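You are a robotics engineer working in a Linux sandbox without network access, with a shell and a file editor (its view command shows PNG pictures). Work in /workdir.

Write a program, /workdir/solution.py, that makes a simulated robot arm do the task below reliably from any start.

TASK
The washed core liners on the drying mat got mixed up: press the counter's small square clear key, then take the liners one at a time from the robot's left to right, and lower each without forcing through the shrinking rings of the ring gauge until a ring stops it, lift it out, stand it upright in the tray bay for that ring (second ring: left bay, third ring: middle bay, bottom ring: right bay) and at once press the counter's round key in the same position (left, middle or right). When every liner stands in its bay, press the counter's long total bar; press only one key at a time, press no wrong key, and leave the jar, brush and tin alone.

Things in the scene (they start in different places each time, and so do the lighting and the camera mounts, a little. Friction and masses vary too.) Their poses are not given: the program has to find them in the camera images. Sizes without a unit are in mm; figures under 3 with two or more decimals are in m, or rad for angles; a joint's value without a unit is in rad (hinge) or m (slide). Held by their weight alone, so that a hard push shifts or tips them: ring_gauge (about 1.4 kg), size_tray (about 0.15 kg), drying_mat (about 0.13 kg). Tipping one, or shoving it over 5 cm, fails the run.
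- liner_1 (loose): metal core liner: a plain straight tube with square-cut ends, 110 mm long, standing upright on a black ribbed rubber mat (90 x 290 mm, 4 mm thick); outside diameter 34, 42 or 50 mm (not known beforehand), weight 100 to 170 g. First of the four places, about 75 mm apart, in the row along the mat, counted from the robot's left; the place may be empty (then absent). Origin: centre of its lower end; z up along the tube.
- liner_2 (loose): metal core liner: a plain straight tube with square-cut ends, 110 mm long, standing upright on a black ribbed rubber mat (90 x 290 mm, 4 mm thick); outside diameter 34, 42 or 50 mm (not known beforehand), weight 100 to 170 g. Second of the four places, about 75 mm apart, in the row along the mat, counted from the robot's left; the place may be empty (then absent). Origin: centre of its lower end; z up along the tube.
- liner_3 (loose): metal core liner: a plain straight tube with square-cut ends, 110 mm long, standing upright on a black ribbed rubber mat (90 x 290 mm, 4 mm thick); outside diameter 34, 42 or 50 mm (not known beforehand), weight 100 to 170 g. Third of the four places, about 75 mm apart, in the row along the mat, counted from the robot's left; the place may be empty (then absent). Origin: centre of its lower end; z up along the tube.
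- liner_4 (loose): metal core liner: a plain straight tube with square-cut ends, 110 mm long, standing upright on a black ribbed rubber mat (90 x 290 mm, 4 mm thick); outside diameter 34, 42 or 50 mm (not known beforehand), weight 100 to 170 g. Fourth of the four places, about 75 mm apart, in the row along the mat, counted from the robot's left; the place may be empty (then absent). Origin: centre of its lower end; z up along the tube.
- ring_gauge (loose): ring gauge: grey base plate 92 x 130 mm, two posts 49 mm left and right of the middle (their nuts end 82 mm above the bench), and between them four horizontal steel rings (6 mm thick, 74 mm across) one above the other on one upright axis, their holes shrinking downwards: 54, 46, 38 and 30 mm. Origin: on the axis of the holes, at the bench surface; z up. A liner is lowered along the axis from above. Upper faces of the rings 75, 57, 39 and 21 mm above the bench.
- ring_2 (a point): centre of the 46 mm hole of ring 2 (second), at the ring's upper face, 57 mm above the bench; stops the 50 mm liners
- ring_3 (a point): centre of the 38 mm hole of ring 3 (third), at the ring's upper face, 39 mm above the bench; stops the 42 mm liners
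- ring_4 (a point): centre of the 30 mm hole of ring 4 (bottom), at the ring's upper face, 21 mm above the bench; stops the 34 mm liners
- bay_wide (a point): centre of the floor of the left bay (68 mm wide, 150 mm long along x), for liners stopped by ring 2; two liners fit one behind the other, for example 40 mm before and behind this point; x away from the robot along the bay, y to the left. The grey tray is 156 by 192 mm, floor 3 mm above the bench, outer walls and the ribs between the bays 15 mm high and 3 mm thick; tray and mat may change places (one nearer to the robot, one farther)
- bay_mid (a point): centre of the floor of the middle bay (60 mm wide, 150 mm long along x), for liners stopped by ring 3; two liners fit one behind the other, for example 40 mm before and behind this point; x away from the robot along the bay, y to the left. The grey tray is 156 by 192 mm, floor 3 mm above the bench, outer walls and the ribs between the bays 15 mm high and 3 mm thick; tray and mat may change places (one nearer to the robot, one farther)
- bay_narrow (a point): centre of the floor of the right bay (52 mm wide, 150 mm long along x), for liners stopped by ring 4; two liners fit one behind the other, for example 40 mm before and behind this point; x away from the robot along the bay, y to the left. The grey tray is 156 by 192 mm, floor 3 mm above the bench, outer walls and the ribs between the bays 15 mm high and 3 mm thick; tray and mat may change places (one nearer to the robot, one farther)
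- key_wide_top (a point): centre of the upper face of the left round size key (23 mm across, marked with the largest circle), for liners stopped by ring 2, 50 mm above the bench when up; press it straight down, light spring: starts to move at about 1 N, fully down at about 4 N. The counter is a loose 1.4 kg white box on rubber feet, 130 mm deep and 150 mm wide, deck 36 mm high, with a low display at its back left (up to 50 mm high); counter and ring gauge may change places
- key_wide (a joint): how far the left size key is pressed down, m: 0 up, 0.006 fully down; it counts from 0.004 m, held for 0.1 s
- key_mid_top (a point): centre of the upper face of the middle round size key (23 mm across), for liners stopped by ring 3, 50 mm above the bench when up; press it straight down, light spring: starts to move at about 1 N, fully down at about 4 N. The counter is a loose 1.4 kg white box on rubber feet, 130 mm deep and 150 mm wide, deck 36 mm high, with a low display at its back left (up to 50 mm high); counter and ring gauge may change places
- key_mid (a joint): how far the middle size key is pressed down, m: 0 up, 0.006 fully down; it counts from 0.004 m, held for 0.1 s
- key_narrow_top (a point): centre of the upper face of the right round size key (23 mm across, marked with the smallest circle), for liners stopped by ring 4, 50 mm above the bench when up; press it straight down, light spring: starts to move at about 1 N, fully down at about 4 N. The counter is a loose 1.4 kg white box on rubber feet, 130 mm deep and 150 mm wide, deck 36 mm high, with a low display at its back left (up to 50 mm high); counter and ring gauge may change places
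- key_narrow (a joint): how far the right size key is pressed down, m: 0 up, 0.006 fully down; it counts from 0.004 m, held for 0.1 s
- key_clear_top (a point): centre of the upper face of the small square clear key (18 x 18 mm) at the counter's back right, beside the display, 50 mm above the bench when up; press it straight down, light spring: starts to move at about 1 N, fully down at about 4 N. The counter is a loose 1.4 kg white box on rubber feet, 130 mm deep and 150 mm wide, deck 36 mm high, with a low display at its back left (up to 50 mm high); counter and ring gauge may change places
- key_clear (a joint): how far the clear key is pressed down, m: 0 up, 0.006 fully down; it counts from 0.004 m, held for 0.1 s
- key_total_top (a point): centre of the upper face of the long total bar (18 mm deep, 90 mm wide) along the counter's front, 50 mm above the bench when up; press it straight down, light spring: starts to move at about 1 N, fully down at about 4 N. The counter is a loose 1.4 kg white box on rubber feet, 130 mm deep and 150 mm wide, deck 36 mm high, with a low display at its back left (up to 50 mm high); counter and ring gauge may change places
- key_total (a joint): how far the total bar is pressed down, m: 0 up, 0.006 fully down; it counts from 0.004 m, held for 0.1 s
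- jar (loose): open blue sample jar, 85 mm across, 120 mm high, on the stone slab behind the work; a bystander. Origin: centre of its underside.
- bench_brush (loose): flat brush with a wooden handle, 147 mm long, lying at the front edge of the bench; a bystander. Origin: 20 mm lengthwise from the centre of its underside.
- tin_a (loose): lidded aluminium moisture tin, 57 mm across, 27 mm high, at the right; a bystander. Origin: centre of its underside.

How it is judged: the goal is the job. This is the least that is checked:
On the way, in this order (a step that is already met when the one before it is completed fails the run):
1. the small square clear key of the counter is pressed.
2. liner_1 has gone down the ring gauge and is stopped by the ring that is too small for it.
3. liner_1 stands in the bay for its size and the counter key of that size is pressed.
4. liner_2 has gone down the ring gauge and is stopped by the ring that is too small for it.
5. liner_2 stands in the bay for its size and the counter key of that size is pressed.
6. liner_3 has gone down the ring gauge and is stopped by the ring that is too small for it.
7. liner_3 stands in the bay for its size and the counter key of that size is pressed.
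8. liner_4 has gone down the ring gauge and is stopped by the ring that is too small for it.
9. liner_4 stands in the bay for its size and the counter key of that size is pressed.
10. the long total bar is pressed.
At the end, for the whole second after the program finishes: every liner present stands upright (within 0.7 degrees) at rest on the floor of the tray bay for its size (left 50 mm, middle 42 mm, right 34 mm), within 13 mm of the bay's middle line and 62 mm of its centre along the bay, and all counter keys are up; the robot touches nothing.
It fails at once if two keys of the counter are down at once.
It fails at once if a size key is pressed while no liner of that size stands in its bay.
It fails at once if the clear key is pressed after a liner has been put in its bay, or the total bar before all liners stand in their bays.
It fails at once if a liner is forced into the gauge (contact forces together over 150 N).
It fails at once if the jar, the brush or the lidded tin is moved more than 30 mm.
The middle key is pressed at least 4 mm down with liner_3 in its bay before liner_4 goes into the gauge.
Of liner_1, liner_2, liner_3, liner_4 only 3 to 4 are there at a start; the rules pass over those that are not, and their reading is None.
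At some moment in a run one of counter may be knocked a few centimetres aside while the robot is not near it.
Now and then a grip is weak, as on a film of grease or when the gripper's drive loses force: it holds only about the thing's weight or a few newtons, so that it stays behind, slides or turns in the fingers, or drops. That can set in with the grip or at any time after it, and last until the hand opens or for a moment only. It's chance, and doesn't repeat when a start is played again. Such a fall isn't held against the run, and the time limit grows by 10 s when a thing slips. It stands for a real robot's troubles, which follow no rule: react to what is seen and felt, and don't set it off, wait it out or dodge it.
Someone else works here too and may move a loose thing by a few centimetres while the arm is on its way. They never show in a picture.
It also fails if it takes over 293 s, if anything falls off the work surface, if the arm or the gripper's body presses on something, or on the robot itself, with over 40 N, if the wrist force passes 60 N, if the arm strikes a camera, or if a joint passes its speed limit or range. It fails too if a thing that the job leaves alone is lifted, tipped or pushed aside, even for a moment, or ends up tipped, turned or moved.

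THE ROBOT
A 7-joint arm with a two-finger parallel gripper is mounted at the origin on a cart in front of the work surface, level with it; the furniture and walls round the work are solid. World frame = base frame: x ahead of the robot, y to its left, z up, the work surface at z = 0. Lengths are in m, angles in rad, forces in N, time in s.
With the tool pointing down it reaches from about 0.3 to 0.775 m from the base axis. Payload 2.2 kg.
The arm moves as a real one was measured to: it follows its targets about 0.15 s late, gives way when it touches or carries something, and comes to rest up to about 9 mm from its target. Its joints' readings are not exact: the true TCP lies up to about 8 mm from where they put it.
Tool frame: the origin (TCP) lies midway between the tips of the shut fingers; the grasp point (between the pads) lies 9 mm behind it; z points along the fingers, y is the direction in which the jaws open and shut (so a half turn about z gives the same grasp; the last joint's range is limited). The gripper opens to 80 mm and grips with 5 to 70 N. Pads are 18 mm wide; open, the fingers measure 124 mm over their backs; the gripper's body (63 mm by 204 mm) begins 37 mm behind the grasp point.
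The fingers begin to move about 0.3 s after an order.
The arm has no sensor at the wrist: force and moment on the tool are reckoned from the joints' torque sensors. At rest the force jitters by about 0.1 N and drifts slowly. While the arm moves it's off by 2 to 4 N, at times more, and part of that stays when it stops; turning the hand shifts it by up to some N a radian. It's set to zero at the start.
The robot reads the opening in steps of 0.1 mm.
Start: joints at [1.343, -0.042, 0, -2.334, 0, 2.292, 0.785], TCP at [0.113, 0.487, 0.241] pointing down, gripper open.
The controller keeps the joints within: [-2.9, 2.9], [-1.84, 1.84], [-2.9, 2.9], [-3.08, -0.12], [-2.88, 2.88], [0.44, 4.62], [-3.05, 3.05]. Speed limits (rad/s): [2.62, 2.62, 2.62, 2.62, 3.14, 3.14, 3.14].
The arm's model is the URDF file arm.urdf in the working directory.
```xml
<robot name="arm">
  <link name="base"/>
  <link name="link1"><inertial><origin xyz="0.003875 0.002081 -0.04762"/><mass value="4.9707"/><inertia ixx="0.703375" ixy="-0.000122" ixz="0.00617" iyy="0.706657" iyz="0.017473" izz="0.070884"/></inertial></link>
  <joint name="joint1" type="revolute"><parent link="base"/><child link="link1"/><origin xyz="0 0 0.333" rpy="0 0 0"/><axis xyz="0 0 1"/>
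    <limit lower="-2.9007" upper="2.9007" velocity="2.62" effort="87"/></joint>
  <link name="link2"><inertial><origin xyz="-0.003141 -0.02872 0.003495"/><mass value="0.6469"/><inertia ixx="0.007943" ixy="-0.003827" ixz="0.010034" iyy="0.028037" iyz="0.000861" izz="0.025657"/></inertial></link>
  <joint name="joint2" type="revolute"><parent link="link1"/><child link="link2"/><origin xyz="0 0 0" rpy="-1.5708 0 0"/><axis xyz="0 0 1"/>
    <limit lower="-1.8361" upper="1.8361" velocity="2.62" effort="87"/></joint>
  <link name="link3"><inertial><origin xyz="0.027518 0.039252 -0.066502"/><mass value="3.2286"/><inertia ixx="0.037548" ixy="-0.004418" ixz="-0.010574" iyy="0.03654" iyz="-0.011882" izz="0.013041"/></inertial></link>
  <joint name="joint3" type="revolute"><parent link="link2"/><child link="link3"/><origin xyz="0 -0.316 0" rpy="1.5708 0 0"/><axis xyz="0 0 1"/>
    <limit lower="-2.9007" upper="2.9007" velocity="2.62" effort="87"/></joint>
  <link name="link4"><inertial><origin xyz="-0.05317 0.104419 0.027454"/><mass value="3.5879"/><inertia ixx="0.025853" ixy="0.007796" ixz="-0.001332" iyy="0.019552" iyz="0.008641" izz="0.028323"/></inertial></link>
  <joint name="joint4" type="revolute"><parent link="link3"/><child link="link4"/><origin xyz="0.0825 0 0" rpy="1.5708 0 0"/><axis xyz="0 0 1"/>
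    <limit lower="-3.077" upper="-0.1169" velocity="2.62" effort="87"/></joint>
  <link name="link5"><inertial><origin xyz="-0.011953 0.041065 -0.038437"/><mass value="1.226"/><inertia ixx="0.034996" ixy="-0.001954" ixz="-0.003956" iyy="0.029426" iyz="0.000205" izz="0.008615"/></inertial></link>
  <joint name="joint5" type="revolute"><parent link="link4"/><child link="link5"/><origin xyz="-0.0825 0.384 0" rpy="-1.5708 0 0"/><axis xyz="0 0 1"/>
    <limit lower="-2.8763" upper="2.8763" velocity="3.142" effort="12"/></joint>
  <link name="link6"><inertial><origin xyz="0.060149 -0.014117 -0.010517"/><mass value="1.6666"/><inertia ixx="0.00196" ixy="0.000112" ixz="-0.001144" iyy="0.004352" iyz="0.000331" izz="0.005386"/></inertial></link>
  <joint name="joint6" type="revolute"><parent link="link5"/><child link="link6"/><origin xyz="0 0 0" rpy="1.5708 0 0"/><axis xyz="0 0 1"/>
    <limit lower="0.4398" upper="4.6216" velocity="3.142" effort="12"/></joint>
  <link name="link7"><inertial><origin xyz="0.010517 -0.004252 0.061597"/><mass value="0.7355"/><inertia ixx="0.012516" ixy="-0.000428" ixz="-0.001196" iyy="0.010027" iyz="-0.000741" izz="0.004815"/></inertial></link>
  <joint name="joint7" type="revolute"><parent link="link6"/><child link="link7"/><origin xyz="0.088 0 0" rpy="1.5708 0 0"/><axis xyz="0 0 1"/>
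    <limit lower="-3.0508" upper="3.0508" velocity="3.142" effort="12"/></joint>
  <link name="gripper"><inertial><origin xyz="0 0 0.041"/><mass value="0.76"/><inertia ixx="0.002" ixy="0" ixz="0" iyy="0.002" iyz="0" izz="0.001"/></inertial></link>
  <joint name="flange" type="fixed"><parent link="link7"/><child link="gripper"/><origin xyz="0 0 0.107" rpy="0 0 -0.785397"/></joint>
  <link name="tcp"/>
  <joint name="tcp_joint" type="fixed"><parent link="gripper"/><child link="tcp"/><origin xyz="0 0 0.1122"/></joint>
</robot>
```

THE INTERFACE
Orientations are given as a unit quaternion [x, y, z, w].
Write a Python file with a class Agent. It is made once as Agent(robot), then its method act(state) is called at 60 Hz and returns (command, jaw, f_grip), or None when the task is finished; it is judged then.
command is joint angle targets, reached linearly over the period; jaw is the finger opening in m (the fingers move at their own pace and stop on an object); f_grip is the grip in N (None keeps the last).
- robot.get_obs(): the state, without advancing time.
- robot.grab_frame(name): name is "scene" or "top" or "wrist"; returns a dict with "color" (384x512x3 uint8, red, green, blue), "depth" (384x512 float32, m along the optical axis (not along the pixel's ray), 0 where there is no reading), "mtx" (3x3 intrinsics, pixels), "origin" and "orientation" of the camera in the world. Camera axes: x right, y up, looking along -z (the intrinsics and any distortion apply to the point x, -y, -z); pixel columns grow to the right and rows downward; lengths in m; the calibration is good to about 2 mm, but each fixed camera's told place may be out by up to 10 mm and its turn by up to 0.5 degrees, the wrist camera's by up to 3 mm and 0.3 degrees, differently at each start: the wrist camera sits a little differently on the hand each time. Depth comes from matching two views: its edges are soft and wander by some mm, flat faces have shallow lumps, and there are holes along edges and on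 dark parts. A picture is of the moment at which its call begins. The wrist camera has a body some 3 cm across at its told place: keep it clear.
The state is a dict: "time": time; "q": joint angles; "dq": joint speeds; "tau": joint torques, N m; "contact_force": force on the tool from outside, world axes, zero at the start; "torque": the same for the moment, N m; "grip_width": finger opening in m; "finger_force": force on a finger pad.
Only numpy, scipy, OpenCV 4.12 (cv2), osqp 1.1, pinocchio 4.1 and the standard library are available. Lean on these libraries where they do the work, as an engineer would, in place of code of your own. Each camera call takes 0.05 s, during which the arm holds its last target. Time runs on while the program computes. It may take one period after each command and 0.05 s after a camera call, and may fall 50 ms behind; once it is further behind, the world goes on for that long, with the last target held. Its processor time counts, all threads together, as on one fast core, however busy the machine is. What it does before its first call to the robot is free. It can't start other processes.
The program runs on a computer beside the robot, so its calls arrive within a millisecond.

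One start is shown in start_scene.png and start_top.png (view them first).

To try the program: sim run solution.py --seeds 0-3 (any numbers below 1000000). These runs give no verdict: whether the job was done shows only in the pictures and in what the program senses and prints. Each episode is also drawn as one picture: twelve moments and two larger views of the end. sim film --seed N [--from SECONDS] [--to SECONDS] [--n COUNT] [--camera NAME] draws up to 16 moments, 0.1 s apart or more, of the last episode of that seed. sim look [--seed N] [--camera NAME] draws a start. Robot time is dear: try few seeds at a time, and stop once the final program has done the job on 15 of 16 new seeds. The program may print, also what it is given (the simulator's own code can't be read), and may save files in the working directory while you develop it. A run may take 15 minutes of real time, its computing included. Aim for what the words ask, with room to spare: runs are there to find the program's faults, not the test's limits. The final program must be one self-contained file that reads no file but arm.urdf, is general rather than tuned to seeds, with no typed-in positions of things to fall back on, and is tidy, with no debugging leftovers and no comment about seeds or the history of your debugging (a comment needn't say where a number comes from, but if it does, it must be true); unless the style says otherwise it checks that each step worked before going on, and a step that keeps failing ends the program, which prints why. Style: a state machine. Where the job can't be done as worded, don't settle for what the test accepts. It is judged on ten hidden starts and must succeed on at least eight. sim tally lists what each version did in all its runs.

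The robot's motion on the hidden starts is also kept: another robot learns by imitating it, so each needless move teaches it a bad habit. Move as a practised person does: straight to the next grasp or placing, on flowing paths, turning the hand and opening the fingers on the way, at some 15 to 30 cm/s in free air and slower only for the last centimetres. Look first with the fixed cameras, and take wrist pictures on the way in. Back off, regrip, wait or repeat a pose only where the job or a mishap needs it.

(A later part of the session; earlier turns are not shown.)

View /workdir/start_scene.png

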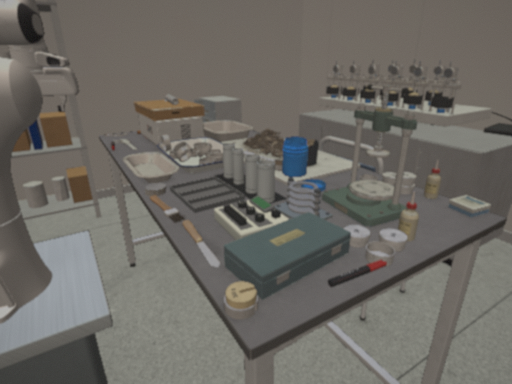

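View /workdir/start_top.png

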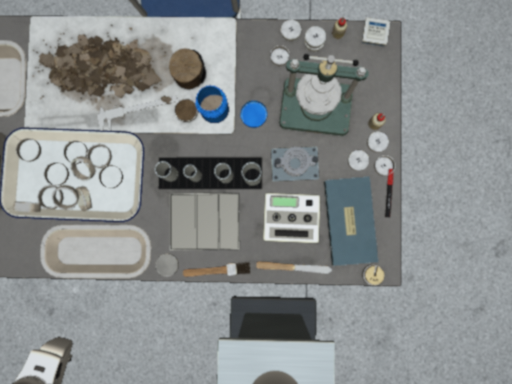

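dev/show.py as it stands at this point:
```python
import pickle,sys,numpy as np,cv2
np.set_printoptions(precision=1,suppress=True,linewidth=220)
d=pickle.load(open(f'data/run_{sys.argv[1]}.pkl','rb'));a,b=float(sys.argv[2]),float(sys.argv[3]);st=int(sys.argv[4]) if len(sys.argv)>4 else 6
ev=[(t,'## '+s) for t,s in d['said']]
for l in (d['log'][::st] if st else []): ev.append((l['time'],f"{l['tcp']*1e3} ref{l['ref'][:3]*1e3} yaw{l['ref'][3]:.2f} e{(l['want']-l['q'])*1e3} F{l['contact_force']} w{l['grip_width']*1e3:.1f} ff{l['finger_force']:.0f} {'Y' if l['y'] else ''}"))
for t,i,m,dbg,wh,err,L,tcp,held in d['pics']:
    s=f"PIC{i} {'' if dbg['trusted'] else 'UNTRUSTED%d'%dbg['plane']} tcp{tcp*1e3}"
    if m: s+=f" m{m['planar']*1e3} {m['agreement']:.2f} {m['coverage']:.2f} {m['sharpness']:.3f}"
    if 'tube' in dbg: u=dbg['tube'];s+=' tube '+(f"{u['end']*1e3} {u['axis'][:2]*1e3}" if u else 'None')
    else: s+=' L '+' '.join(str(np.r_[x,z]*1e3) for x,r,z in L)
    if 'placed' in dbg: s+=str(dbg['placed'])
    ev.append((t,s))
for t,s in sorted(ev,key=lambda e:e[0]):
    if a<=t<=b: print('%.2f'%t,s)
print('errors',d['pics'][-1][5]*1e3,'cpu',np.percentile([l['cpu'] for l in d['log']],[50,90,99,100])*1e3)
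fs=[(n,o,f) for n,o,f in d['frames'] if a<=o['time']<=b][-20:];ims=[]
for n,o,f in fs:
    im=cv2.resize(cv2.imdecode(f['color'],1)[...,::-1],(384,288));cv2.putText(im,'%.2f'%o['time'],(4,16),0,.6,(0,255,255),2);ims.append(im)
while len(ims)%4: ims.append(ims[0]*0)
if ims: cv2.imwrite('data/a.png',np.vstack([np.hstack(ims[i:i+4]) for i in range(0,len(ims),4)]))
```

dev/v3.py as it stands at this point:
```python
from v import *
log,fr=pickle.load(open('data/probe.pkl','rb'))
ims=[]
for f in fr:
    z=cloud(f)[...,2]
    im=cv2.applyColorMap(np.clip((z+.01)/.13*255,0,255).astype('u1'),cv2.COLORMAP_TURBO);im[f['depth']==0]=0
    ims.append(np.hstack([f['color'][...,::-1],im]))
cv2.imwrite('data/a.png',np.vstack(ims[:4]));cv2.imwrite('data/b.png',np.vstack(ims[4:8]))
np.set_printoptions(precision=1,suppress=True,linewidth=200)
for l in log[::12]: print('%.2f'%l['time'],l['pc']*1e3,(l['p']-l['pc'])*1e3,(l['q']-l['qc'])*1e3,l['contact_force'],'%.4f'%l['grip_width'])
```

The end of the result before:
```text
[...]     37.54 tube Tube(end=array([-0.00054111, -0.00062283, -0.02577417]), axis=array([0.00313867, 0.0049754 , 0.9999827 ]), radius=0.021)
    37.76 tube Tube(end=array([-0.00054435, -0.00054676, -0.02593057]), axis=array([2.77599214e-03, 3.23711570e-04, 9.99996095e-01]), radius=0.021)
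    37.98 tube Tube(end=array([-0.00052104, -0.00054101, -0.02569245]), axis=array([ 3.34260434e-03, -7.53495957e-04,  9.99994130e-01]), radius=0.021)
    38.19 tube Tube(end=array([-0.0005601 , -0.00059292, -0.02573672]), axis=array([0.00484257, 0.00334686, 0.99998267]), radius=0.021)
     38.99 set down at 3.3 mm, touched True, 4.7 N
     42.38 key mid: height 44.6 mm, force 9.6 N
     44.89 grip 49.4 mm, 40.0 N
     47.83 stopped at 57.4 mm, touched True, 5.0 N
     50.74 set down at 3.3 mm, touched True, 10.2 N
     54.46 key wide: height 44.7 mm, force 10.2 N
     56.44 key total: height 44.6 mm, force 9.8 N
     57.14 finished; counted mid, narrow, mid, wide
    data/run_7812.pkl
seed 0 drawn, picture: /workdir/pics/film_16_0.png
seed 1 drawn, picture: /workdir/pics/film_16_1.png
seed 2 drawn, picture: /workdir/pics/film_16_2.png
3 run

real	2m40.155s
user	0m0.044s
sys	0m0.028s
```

View /workdir/pics/film_16_2.png

```bash
cd /workdir; python dev/show.py 7812 50.7 57.2 8 | cut -c1-150; python dev/show.py 7812 34.05 34.4 2 | cut -c1-170; python dev/show.py 3204 15.4 16.6 3 | cut -c1-170
cat > dev/plot.py <<'E'
import pickle,sys,numpy as np,cv2
d=pickle.load(open(f'data/run_{sys.argv[1]}.pkl','rb'));L=d['log'];t=np.array([l['time'] for l in L]);P=np.array([l['tcp'] for l in L])
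v=np.linalg.norm(np.diff(P,axis=0),axis=1)/np.maximum(np.diff(t),1e-3);im=np.full((1200,1500,3),255,'u1');T=t[-1]/3
for r in range(3):
    f=lambda tt,y:np.c_[(tt-r*T)/T*1500,r*400+390-y*1000].astype('i4')
    for y in (0,.1,.2,.3): cv2.line(im,(0,int(r*400+390-y*1000)),(1500,int(r*400+390-y*1000)),(200,200,200))
    cv2.polylines(im,[f(t,P[:,2])],0,(255,0,0));cv2.polylines(im,[f(t[1:],v)],0,(0,0,255));cv2.polylines(im,[f(t,np.array([l['ref'][3] for l in L])*.05+.37)],0,(0,150,0));cv2.polylines(im,[f(t,np.array([l['grip_width'] for l in L]))],0,(0,0,0))
    for tt,s in d['said']:
        if ' ' not in s and s!='choose': cv2.putText(im,'%s %.0f'%(s,tt),(int((tt-r*T)/T*1500),r*400+45),0,.5,(0,0,0))
cv2.imwrite('data/b.png',im)
E
python dev/plot.py 7812
```

View /workdir/data/b.png

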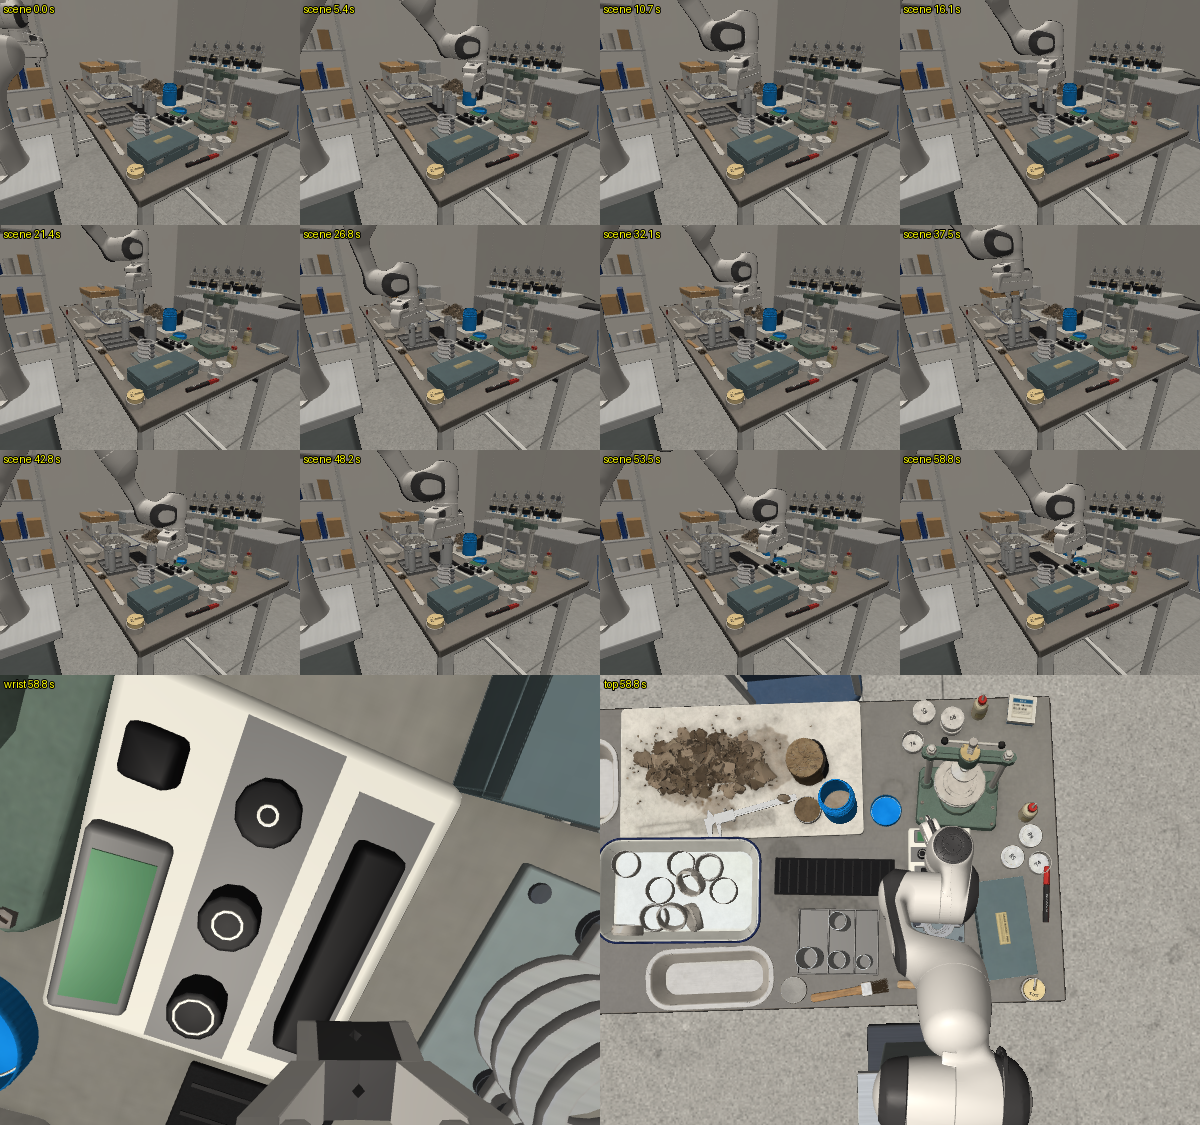

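```text
50.74 ## set down at 3.3 mm, touched True, 10.2 N
50.76 [424.7 257.2  81.7] ref[424.3 257.5  80.6] yaw-1.22 e[ 0.1  2.7  0.8  0.8  0.8  0.1 -2.5] F[-0.5  0.5 -0.9] w49.4 ff40 Y
50.89 [425.1 257.6  81.6] ref[424.3 257.5  80.6] yaw-1.22 e[ 0.1  1.9  0.6  0.2  0.8 -1.5 -2.5] F[-2.1  0.1  1.5] w49.4 ff40 Y
51.02 [425.1 257.6  81.6] ref[424.3 257.5  80.6] yaw-1.22 e[ 0.1  1.9  0.6  0.2  0.8 -1.5 -2.5] F[-2.3  0.2  1.7] w49.4 ff40 Y
51.16 [425.1 257.6  81.6] ref[424.3 257.5  80.7] yaw-1.22 e[ 0.1  1.9  0.6  0.2  0.8 -1.5 -2.5] F[-1.8  0.5 -0.5] w57.0 ff0 
51.29 [425.1 257.6  81.7] ref[424.3 257.5  83.7] yaw-1.22 e[ 0.1  1.   0.6  0.1  0.8 -2.4 -2.5] F[-1.7  0.6 -0.9] w63.6 ff0 
51.42 [425.  257.6  86.2] ref[424.3 257.5  96.3] yaw-1.22 e[ 0.1 -3.6  0.6 -1.5  0.8 -3.5 -2.2] F[-1.1 -0.8 -1.4] w63.9 ff0 
51.56 [425.7 257.9 103.2] ref[424.3 257.5 116.6] yaw-1.22 e[ 0.1 -3.6  0.6 -4.1  0.8 -0.5 -2. ] F[-0.8 -0.9 -1.3] w64.0 ff0 
51.66 ## choose
51.66 ## count
51.66 PIC90  tcp[425.7 258.  120.4] L [506.2 187.1 114.8] [412.7 132.  113.6] [418.2 191.3 114.7] [425.3 257.9 114.2](True, array([0., 0.]), np.float6
51.74 [425.2 257.6 134.2] ref[427.6 253.4 140.7] yaw-1.22 e[-1.2  4.5  0.6 -2.2  0.8  5.6 -3.2] F[-4.6 -0.9 -1.3] w64.0 ff0 
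51.88 [428.9 251.  146.8] ref[441.4 236.1 145.9] yaw-1.22 e[-7.2  9.3  0.4  4.2  0.8  3.  -4.2] F[-4.6  3.1 -0.1] w64.0 ff0 
52.02 PIC91  tcp[449.5 224.4 146.3] m[ 553.   -98.9 -203.4] 0.00 0.00 0.000 L [506.3 187.3 114.4] [412.3 132.1 114.3] [418.3 191.2 114.1] [425.5 257.8
52.06 [456.  216.5 145.3] ref[472.3 197.5 143.4] yaw-1.22 e[-4.1  4.8  1.   5.9  0.9 -3.3 -1.7] F[-2.5  2.2 -0. ] w57.7 ff0 
52.19 [480.9 186.5 141.8] ref[495.5 168.4 141.2] yaw-1.22 e[-1.4 -1.1  1.3  1.8  1.  -4.3 -0.5] F[-3.   0.7 -0.7] w45.0 ff0 
52.33 [503.9 159.2 140.1] ref[518.8 139.3 138.8] yaw-1.22 e[-4.8 -0.4  1.3  0.3  1.  -1.8 -2.9] F[-4.8 -0.3 -0.7] w31.6 ff0 
52.39 PIC92  tcp[515.3 145.  139.5] m[625.2  10.4 347.2] 0.98 0.07 0.000 L [506.4 188.  113.9] [412.3 132.8 113.9] [418.3 191.2 114.1] [425.5 257.8 11
52.51 [535.2 118.4 137.1] ref[550.4  99.8 132.1] yaw-1.22 e[-3.4  4.3  1.5  3.3  1.  -0.1 -1.8] F[-2.5 -0.6  0.8] w13.3 ff0 
52.64 [557.6  89.6 130.1] ref[573.   71.6 123. ] yaw-1.22 e[-3.   5.3  1.5  5.4  1.  -1.2 -1.3] F[-3.5  0.7 -1.2] w1.8 ff0 
52.76 PIC93  tcp[577.4  65.1 120.8] m[660.2 -50.2 -26.4] 0.99 0.20 0.011 L [506.4 188.  113.9] [412.3 132.8 113.9] [418.3 191.2 114.1] [425.5 257.8 11
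52.83 [589.   50.7 115.2] ref[603.7  33.1 109. ] yaw-1.22 e[-2.2  1.8  1.6  3.8  1.  -3.  -0.1] F[-3.  -1.6 -0.9] w0.5 ff0 
52.98 PIC94  tcp[613.1  20.6 103.7] m[660.5 -51.1 -30.1] 0.94 0.48 0.037 L [506.4 188.  113.9] [412.3 132.8 113.9] [418.3 191.2 114.1] [425.5 257.8 11
53.01 [617.8  14.7 101.1] ref[627.5   4.9  94.9] yaw-1.22 e[-1.4  1.4  1.7  2.4  1.  -1.8  0.5] F[-1.  -0.8  0.4] w0.5 ff0 
53.19 [638.6  -3.7  91. ] ref[649.3  -5.4  90.7] yaw-1.22 e[ 0.5  0.4  1.7  2.7  0.9 -2.5  2.7] F[-2.5 -1.6 -2. ] w0.5 ff0 
53.19 PIC95  tcp[638.6  -3.7  91. ] m[660.9 -51.2 -29.5] 0.90 0.66 0.041 L [506.4 188.  113.9] [412.3 132.8 113.9] [418.3 191.2 114.1] [425.5 257.8 11
53.33 [654.2  -6.7  90.7] ref[660.6  -8.8  85.8] yaw-1.22 e[-2.3  3.1  1.7  3.2  0.9 -0.9  0.8] F[-4.1  2.   0.9] w0.5 ff0 
53.41 PIC96  tcp[660.6  -8.3  87.4] m[660.7 -50.8 -32.2] 0.90 0.64 0.031 L [506.4 188.  113.9] [412.3 132.8 113.9] [418.3 191.2 114.1] [425.5 257.8 11
53.51 [661.6  -9.5  77.6] ref[662.1  -9.   69.3] yaw-1.22 e[-1.2  0.1  1.7 -4.   0.9 10.4 -0.3] F[-2.1 -1.  -2.2] w0.5 ff0 
53.64 [662.3  -9.7  64.7] ref[662.1  -8.9  60.3] yaw-1.22 e[-0.7 -2.7  1.6 -2.8  0.9  1.5 -0.1] F[-4.3  1.8 -0.2] w0.5 ff0 
53.77 [662.1  -9.6  57. ] ref[662.1  -8.8  54.1] yaw-1.22 e[-0.5 -1.4  1.4  0.3  0.9 -2.6  0.1] F[-2.7  1.1  1. ] w0.5 ff0 
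53.91 [662.3  -9.4  52.6] ref[662.1  -8.8  48.1] yaw-1.22 e[-0.4  1.2  1.2  0.1  0.8  0.2  0.2] F[-3.2  0.1  1.1] w0.5 ff0 
54.04 [662.4  -9.4  47.4] ref[662.1  -8.8  42.6] yaw-1.22 e[-0.4  2.4  1.2 -0.4  0.8  2.4  0.2] F[-3.8 -0.4  3.9] w0.5 ff1 
54.17 [662.5  -9.4  44.7] ref[662.1  -8.8  39.6] yaw-1.22 e[-0.4  6.3  1.2  0.5  0.9  5.2  0.2] F[-9.3 -0.9  8.9] w0.5 ff4 Y
54.31 [662.6  -9.4  44.7] ref[662.1  -8.8  39. ] yaw-1.22 e[-0.4 10.4  1.2  1.7  0.8  8.1  0.2] F[-8.8 -0.7  9.9] w0.5 ff5 Y
54.44 [662.6  -9.4  44.7] ref[662.1  -8.8  39. ] yaw-1.22 e[-0.4 10.7  1.2  1.8  0.8  8.3  0.2] F[-8.7 -1.   9.5] w0.5 ff4 Y
54.46 ## key wide: height 44.7 mm, force 10.2 N
54.58 [662.5  -9.4  44.7] ref[662.1  -8.8  41.2] yaw-1.22 e[-0.5 10.3  1.2  1.7  0.8  8.   0.2] F[-8.3 -1.1  9.8] w0.5 ff5 
54.71 [662.5  -9.4  45.5] ref[662.1  -8.8  52.6] yaw-1.22 e[-0.4  1.9  1.1 -0.4  0.8  1.4  0.2] F[-4.7 -1.5  2.6] w0.5 ff2 
54.83 ## choose
54.83 ## total
54.84 [662.9  -9.3  55.7] ref[662.   -8.9  72.2] yaw-1.22 e[-0.4 -9.4  1.  -5.9  0.8 -3.1  0.1] F[-3.7 -0.1 -0.9] w0.5 ff0 
54.98 [663.7  -9.3  76. ] ref[656.9 -13.7  88.7] yaw-1.22 e[ -1.2 -12.1   0.7 -11.3   0.9  -1.6  -1. ] F[-3.5 -0.5  0.4] w0.5 ff0 
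55.04 PIC97  tcp[661.2 -11.5  85.5] m[660.7 -50.7 -32.9] 0.90 0.56 0.023 L [506.4 188.  113.9] [412.3 132.8 113.9] [418.3 191.2 114.1] [425.5 257.8 11
55.16 [648.2 -23.   95. ] ref[632.8 -36.2  94.8] yaw-1.22 e[ -3.5  -8.7   0.5 -18.2   0.9  14.6  -2.5] F[-1.6  1.7  1.6] w0.5 ff0 
55.26 PIC98  tcp[632.  -38.3  94.2] L [506.4 188.  113.9] [412.3 132.8 113.9] [418.3 191.2 114.1] [425.5 257.8 113.7]
55.34 [620.8 -48.6  88.9] ref[619.1 -48.9  83.7] yaw-1.22 e[ 3.8 -1.1  0.5  2.1  0.9  0.3  3.7] F[-4.5 -1.4 -0. ] w0.5 ff0 
55.48 [616.6 -51.1  78.8] ref[618.7 -49.1  71. ] yaw-1.22 e[ 4.2  4.5 -0.9  8.8  0.9 -4.8  4. ] F[-3.1 -1.1  0.3] w0.5 ff0 
55.61 [618.2 -47.5  67.4] ref[618.7 -49.1  61. ] yaw-1.22 e[ 0.   3.1 -2.5  4.1  0.9 -2.6  2. ] F[-2.3  0.1 -1. ] w0.5 ff0 
55.74 [618.6 -47.6  57.5] ref[618.7 -49.1  54.1] yaw-1.22 e[-0.4 -0.8 -1.9  0.9  0.8 -2.2  1.6] F[-2.5  0.  -0.3] w0.5 ff0 
55.88 [618.8 -48.   50.9] ref[618.7 -49.1  48.1] yaw-1.22 e[-0.4 -1.9 -1.4 -0.   0.8 -2.4  1.6] F[-1.3 -0.3  2.9] w0.5 ff0 
56.01 [618.7 -48.   46.8] ref[618.7 -49.1  42.6] yaw-1.22 e[-0.4  2.  -1.4  0.9  0.9  0.8  1.6] F[-4.1 -0.3  3.7] w0.5 ff1 
56.14 [618.8 -48.   44.5] ref[618.7 -49.1  39.6] yaw-1.22 e[-0.3  7.6 -1.4  2.6  0.8  4.1  1.6] F[-8.  -0.1 11.5] w0.5 ff6 Y
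56.27 [618.8 -48.   44.6] ref[618.7 -49.1  39. ] yaw-1.22 e[-0.3 11.9 -1.4  3.7  0.8  7.2  1.6] F[-8.5  0.3 10. ] w0.5 ff4 Y
56.41 [618.8 -48.   44.6] ref[618.7 -49.1  39. ] yaw-1.22 e[-0.4 12.3 -1.4  3.8  0.9  7.5  1.6] F[-8.4  0.2  9.9] w0.5 ff5 Y
56.44 ## key total: height 44.6 mm, force 9.8 N
56.54 [618.8 -48.   44.6] ref[618.7 -49.1  40.6] yaw-1.22 e[-0.4 12.1 -1.4  3.8  0.8  7.3  1.6] F[-8.4  0.2  9.9] w0.5 ff5 
56.67 [618.8 -48.   45.1] ref[618.7 -49.1  50.6] yaw-1.22 e[-0.3  4.5 -1.4  1.5  0.8  2.3  1.6] F[-4.5  0.2  3.1] w0.5 ff2 
56.81 [619.  -48.   53.5] ref[618.7 -49.1  69.6] yaw-1.22 e[-0.3 -8.3 -1.4 -3.8  0.8 -3.4  1.6] F[-3.3 -1.4 -2.8] w0.5 ff0 
56.94 [620.4 -48.8  73.2] ref[618.7 -49.1  86.9] yaw-1.22 e[  0.  -11.6  -0.8  -7.7   0.8  -4.7   1.6] F[-1.5 -1.2 -0.4] w0.5 ff0 
57.08 [620.1 -49.   90.6] ref[618.7 -49.1  94.4] yaw-1.22 e[ 0.3 -3.9 -0.7 -5.5  0.9  0.8  1.6] F[-2.5 -1.   1.1] w0.5 ff0 
57.14 ## finished; counted mid, narrow, mid, wide
errors [  0.   12.1   4.3   7.9  21.4 -10.    0.    1.5  -3.2  -1.    1.4] cpu [  0.    0.9  69.3 457.2]
34.06 [590.  103.  213.4] ref[576.3  82.  215. ] yaw-1.22 e[ -1.8  -9.6   0.  -10.4   0.1   6.7  -1.7] F[-0.1  1.  -1.2] w41.2 ff40 
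34.09 [585.2  94.9 213.1] ref[571.3  74.1 214.8] yaw-1.22 e[ -1.4  -9.9   0.  -10.    0.1   5.5  -1.5] F[-1.4  1.1 -1.7] w41.2 ff40 
34.12 [580.3  86.7 213. ] ref[566.4  66.2 214.3] yaw-1.22 e[-1.  -9.8  0.  -9.3  0.1  4.5 -1.1] F[-2.  -1.2 -3. ] w41.2 ff40 
34.16 [575.3  78.5 212.9] ref[561.5  58.4 213.6] yaw-1.22 e[-0.5 -9.1  0.  -8.5  0.1  3.9 -0.7] F[-3.6 -0.9 -3.5] w41.5 ff17 
34.19 [570.2  70.4 212.9] ref[556.6  50.6 212.7] yaw-1.22 e[-0.2 -8.   0.  -7.5  0.1  3.6 -0.5] F[-3.5 -0.1 -1.7] w41.7 ff10 
34.23 [565.1  62.4 212.8] ref[551.7  42.9 211.3] yaw-1.22 e[ 0.1 -6.5  0.  -6.6  0.1  3.5 -0.3] F[-2.8 -0.3 -0.7] w41.7 ff9 
34.29 PIC58  tcp[554.7  46.7 211.8] m[498.6 -39.7   0. ] 0.94 0.95 0.072 tube [ -0.5  -0.6 -25.8] [1.8 2. ]
34.31 [552.1  42.7 211.3] ref[539.6  23.7 206.7] yaw-1.22 e[ 0.2 -2.3  0.1 -3.7  0.1  4.1 -0.2] F[ 0.1  1.6 -0.6] w41.2 ff40 
34.34 [546.7  34.9 209.9] ref[534.8  16.1 204.5] yaw-1.22 e[ 0.3 -0.4  0.2 -1.7  0.1  3.8  0.3] F[-3.8 -0.9 -1.9] w41.2 ff40 
34.38 [541.5  27.4 208.2] ref[529.9   8.5 202.2] yaw-1.22 e[-0.1  1.   0.3 -0.6  0.1  3.9 -0.3] F[-2.9  0.7 -0.9] w41.2 ff40 
errors [  0.   12.1   4.3   7.9  21.4 -10.    0.    1.5  -3.2  -1.    1.4] cpu [  0.    0.9  69.3 457.2]
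15.43 [469.5 -27.   89.4] ref[469.9 -26.3  80.7] yaw-1.05 e[ 3.2  0.7  2.7 -0.8 -0.1  1.3  5.6] F[  1.9 -12.2  -0.7] w0.5 ff0 
15.49 PIC30  tcp[469.8 -28.3  82.6] m[469.7 -26.4 106.6] 0.90 0.70 0.035 L [424.8 190.5 113.7] [609.9 245.7 114. ] [619.2 177.7 114.3] [628.5  97.7 114.6]
15.53 [469.7 -27.8  79.1] ref[469.8 -26.4  71.4] yaw-1.05 e[ 2.5  0.1  0.4  0.1 -0.2  0.3  4.3] F[  1.1 -11.9  -1.1] w0.5 ff0 
15.57 [469.4 -26.6  73.9] ref[469.8 -26.4  67.6] yaw-1.05 e[ 2.4 -0.5 -1.8  0.8 -0.2 -0.8  4.3] F[  1.9 -11.6  -1. ] w0.5 ff0 
15.62 [469.4 -25.9  69.5] ref[469.8 -26.4  64.4] yaw-1.05 e[ 2.3 -0.8 -3.1  1.1 -0.2 -1.5  4.3] F[ 3.2 -9.7 -0.9] w0.5 ff0 
15.68 [469.5 -25.9  65.9] ref[469.8 -26.4  61.8] yaw-1.05 e[ 2.2 -0.9 -3.   0.9 -0.3 -1.8  4.4] F[ 3.2 -9.8 -1.6] w0.5 ff0 
15.72 [469.7 -25.9  63.2] ref[469.8 -26.4  59.6] yaw-1.05 e[ 2.2 -0.7 -3.   0.5 -0.3 -1.6  4.3] F[ 4.  -9.  -0.7] w0.5 ff0 
15.78 [469.9 -25.9  61. ] ref[469.7 -26.4  57.6] yaw-1.05 e[ 2.2 -0.2 -2.9  0.1 -0.3 -1.1  4.2] F[ 2.7 -9.  -1.4] w0.5 ff0 
15.82 [470.  -25.9  59.2] ref[469.7 -26.4  55.6] yaw-1.05 e[ 2.2  0.5 -2.9  0.1 -0.3 -0.4  3.9] F[ 1.6 -9.6 -1.2] w0.5 ff0 
15.88 [469.9 -25.9  57.5] ref[469.7 -26.4  53.4] yaw-1.05 e[ 2.3  1.4 -2.9  0.3 -0.3  0.2  3.7] F[ 1.1 -9.  -0.3] w0.5 ff0 
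15.93 [469.8 -25.9  55.6] ref[469.7 -26.4  51.1] yaw-1.05 e[ 2.3  2.2 -2.8  0.8 -0.3  0.5  3.5] F[ 1.2 -7.9 -0.9] w0.5 ff0 
15.97 [469.6 -26.   53.4] ref[469.7 -26.4  48.9] yaw-1.05 e[ 2.3  2.6 -2.7  1.3 -0.3  0.6  3.4] F[ 1.4 -8.  -0.6] w0.5 ff0 
16.02 [469.5 -26.   51.1] ref[469.7 -26.4  46.6] yaw-1.05 e[ 2.3  2.6 -2.7  1.6 -0.3  0.4  3.3] F[ 1.5 -9.2 -0.1] w0.5 ff0 
16.07 [469.5 -26.   48.8] ref[469.7 -26.4  44.5] yaw-1.05 e[ 2.3  2.5 -2.6  1.7 -0.3  0.2  3.2] F[ 0.8 -8.8  1.4] w0.5 ff1 
16.12 [469.5 -26.   46.8] ref[469.7 -26.4  42.6] yaw-1.05 e[ 2.3  3.  -2.6  1.7 -0.3  0.8  3.1] F[-0.4 -8.7  2.2] w0.5 ff1 
16.18 [469.5 -26.   45.1] ref[469.7 -26.4  41.1] yaw-1.05 e[ 2.3  4.1 -2.6  1.9 -0.3  1.7  2.9] F[-0.1 -9.1  2.4] w0.5 ff2 Y
16.23 ## key mid: height 44.3 mm, force 16.6 N
16.23 [469.6 -26.   44.3] ref[469.7 -26.4  43.3] yaw-1.05 e[ 2.3  3.3 -2.6  1.7 -0.3  0.6  2.8] F[-6.9 -8.7 16.7] w0.5 ff9 
16.27 [469.7 -26.   44.4] ref[469.7 -26.4  43.6] yaw-1.05 e[ 2.3  3.7 -2.6  1.8 -0.3  0.6  2.8] F[-6.3 -8.8 13.1] w0.5 ff7 
16.32 [469.7 -26.   44.5] ref[469.7 -26.4  44.8] yaw-1.05 e[ 2.2  3.6 -2.6  1.8 -0.3  0.5  2.8] F[-6.7 -8.9 11.7] w0.5 ff6 
16.38 [469.6 -26.   44.7] ref[469.7 -26.4  47.3] yaw-1.05 e[ 2.3  2.8 -2.6  1.5 -0.3  0.6  2.8] F[-1.8 -9.2  3.1] w0.5 ff2 
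16.43 [469.6 -26.   45.8] ref[469.7 -26.4  51.3] yaw-1.05 e[ 2.3  1.2 -2.6  0.6 -0.3  0.8  2.7] F[-0.9 -9.   1. ] w0.5 ff2 
16.48 [469.6 -26.1  48.3] ref[469.7 -26.4  56.8] yaw-1.05 e[ 2.3 -0.3 -2.6 -0.6 -0.3  1.6  2.5] F[ 1.5 -8.5 -0.3] w0.5 ff1 
16.52 [469.7 -26.1  52.4] ref[469.7 -26.4  63.6] yaw-1.05 e[ 2.3 -1.8 -2.5 -1.4 -0.3  1.4  2.4] F[  2.  -10.3  -3. ] w0.5 ff0 
16.56 ## choose
16.56 ## pick
16.57 [470.2 -26.2  58. ] ref[469.8 -26.3  71.2] yaw-1.05 e[ 2.3 -3.6 -2.4 -2.5 -0.3 -0.3  2.3] F[  2.2 -10.   -2.4] w0.5 ff0 
errors [ 0.  11.3  4.5  6.4 20.7 -9.1 -0.   2.5  3.3  1.1  1.5] cpu [  0.    0.9  63.8 424.3]
```

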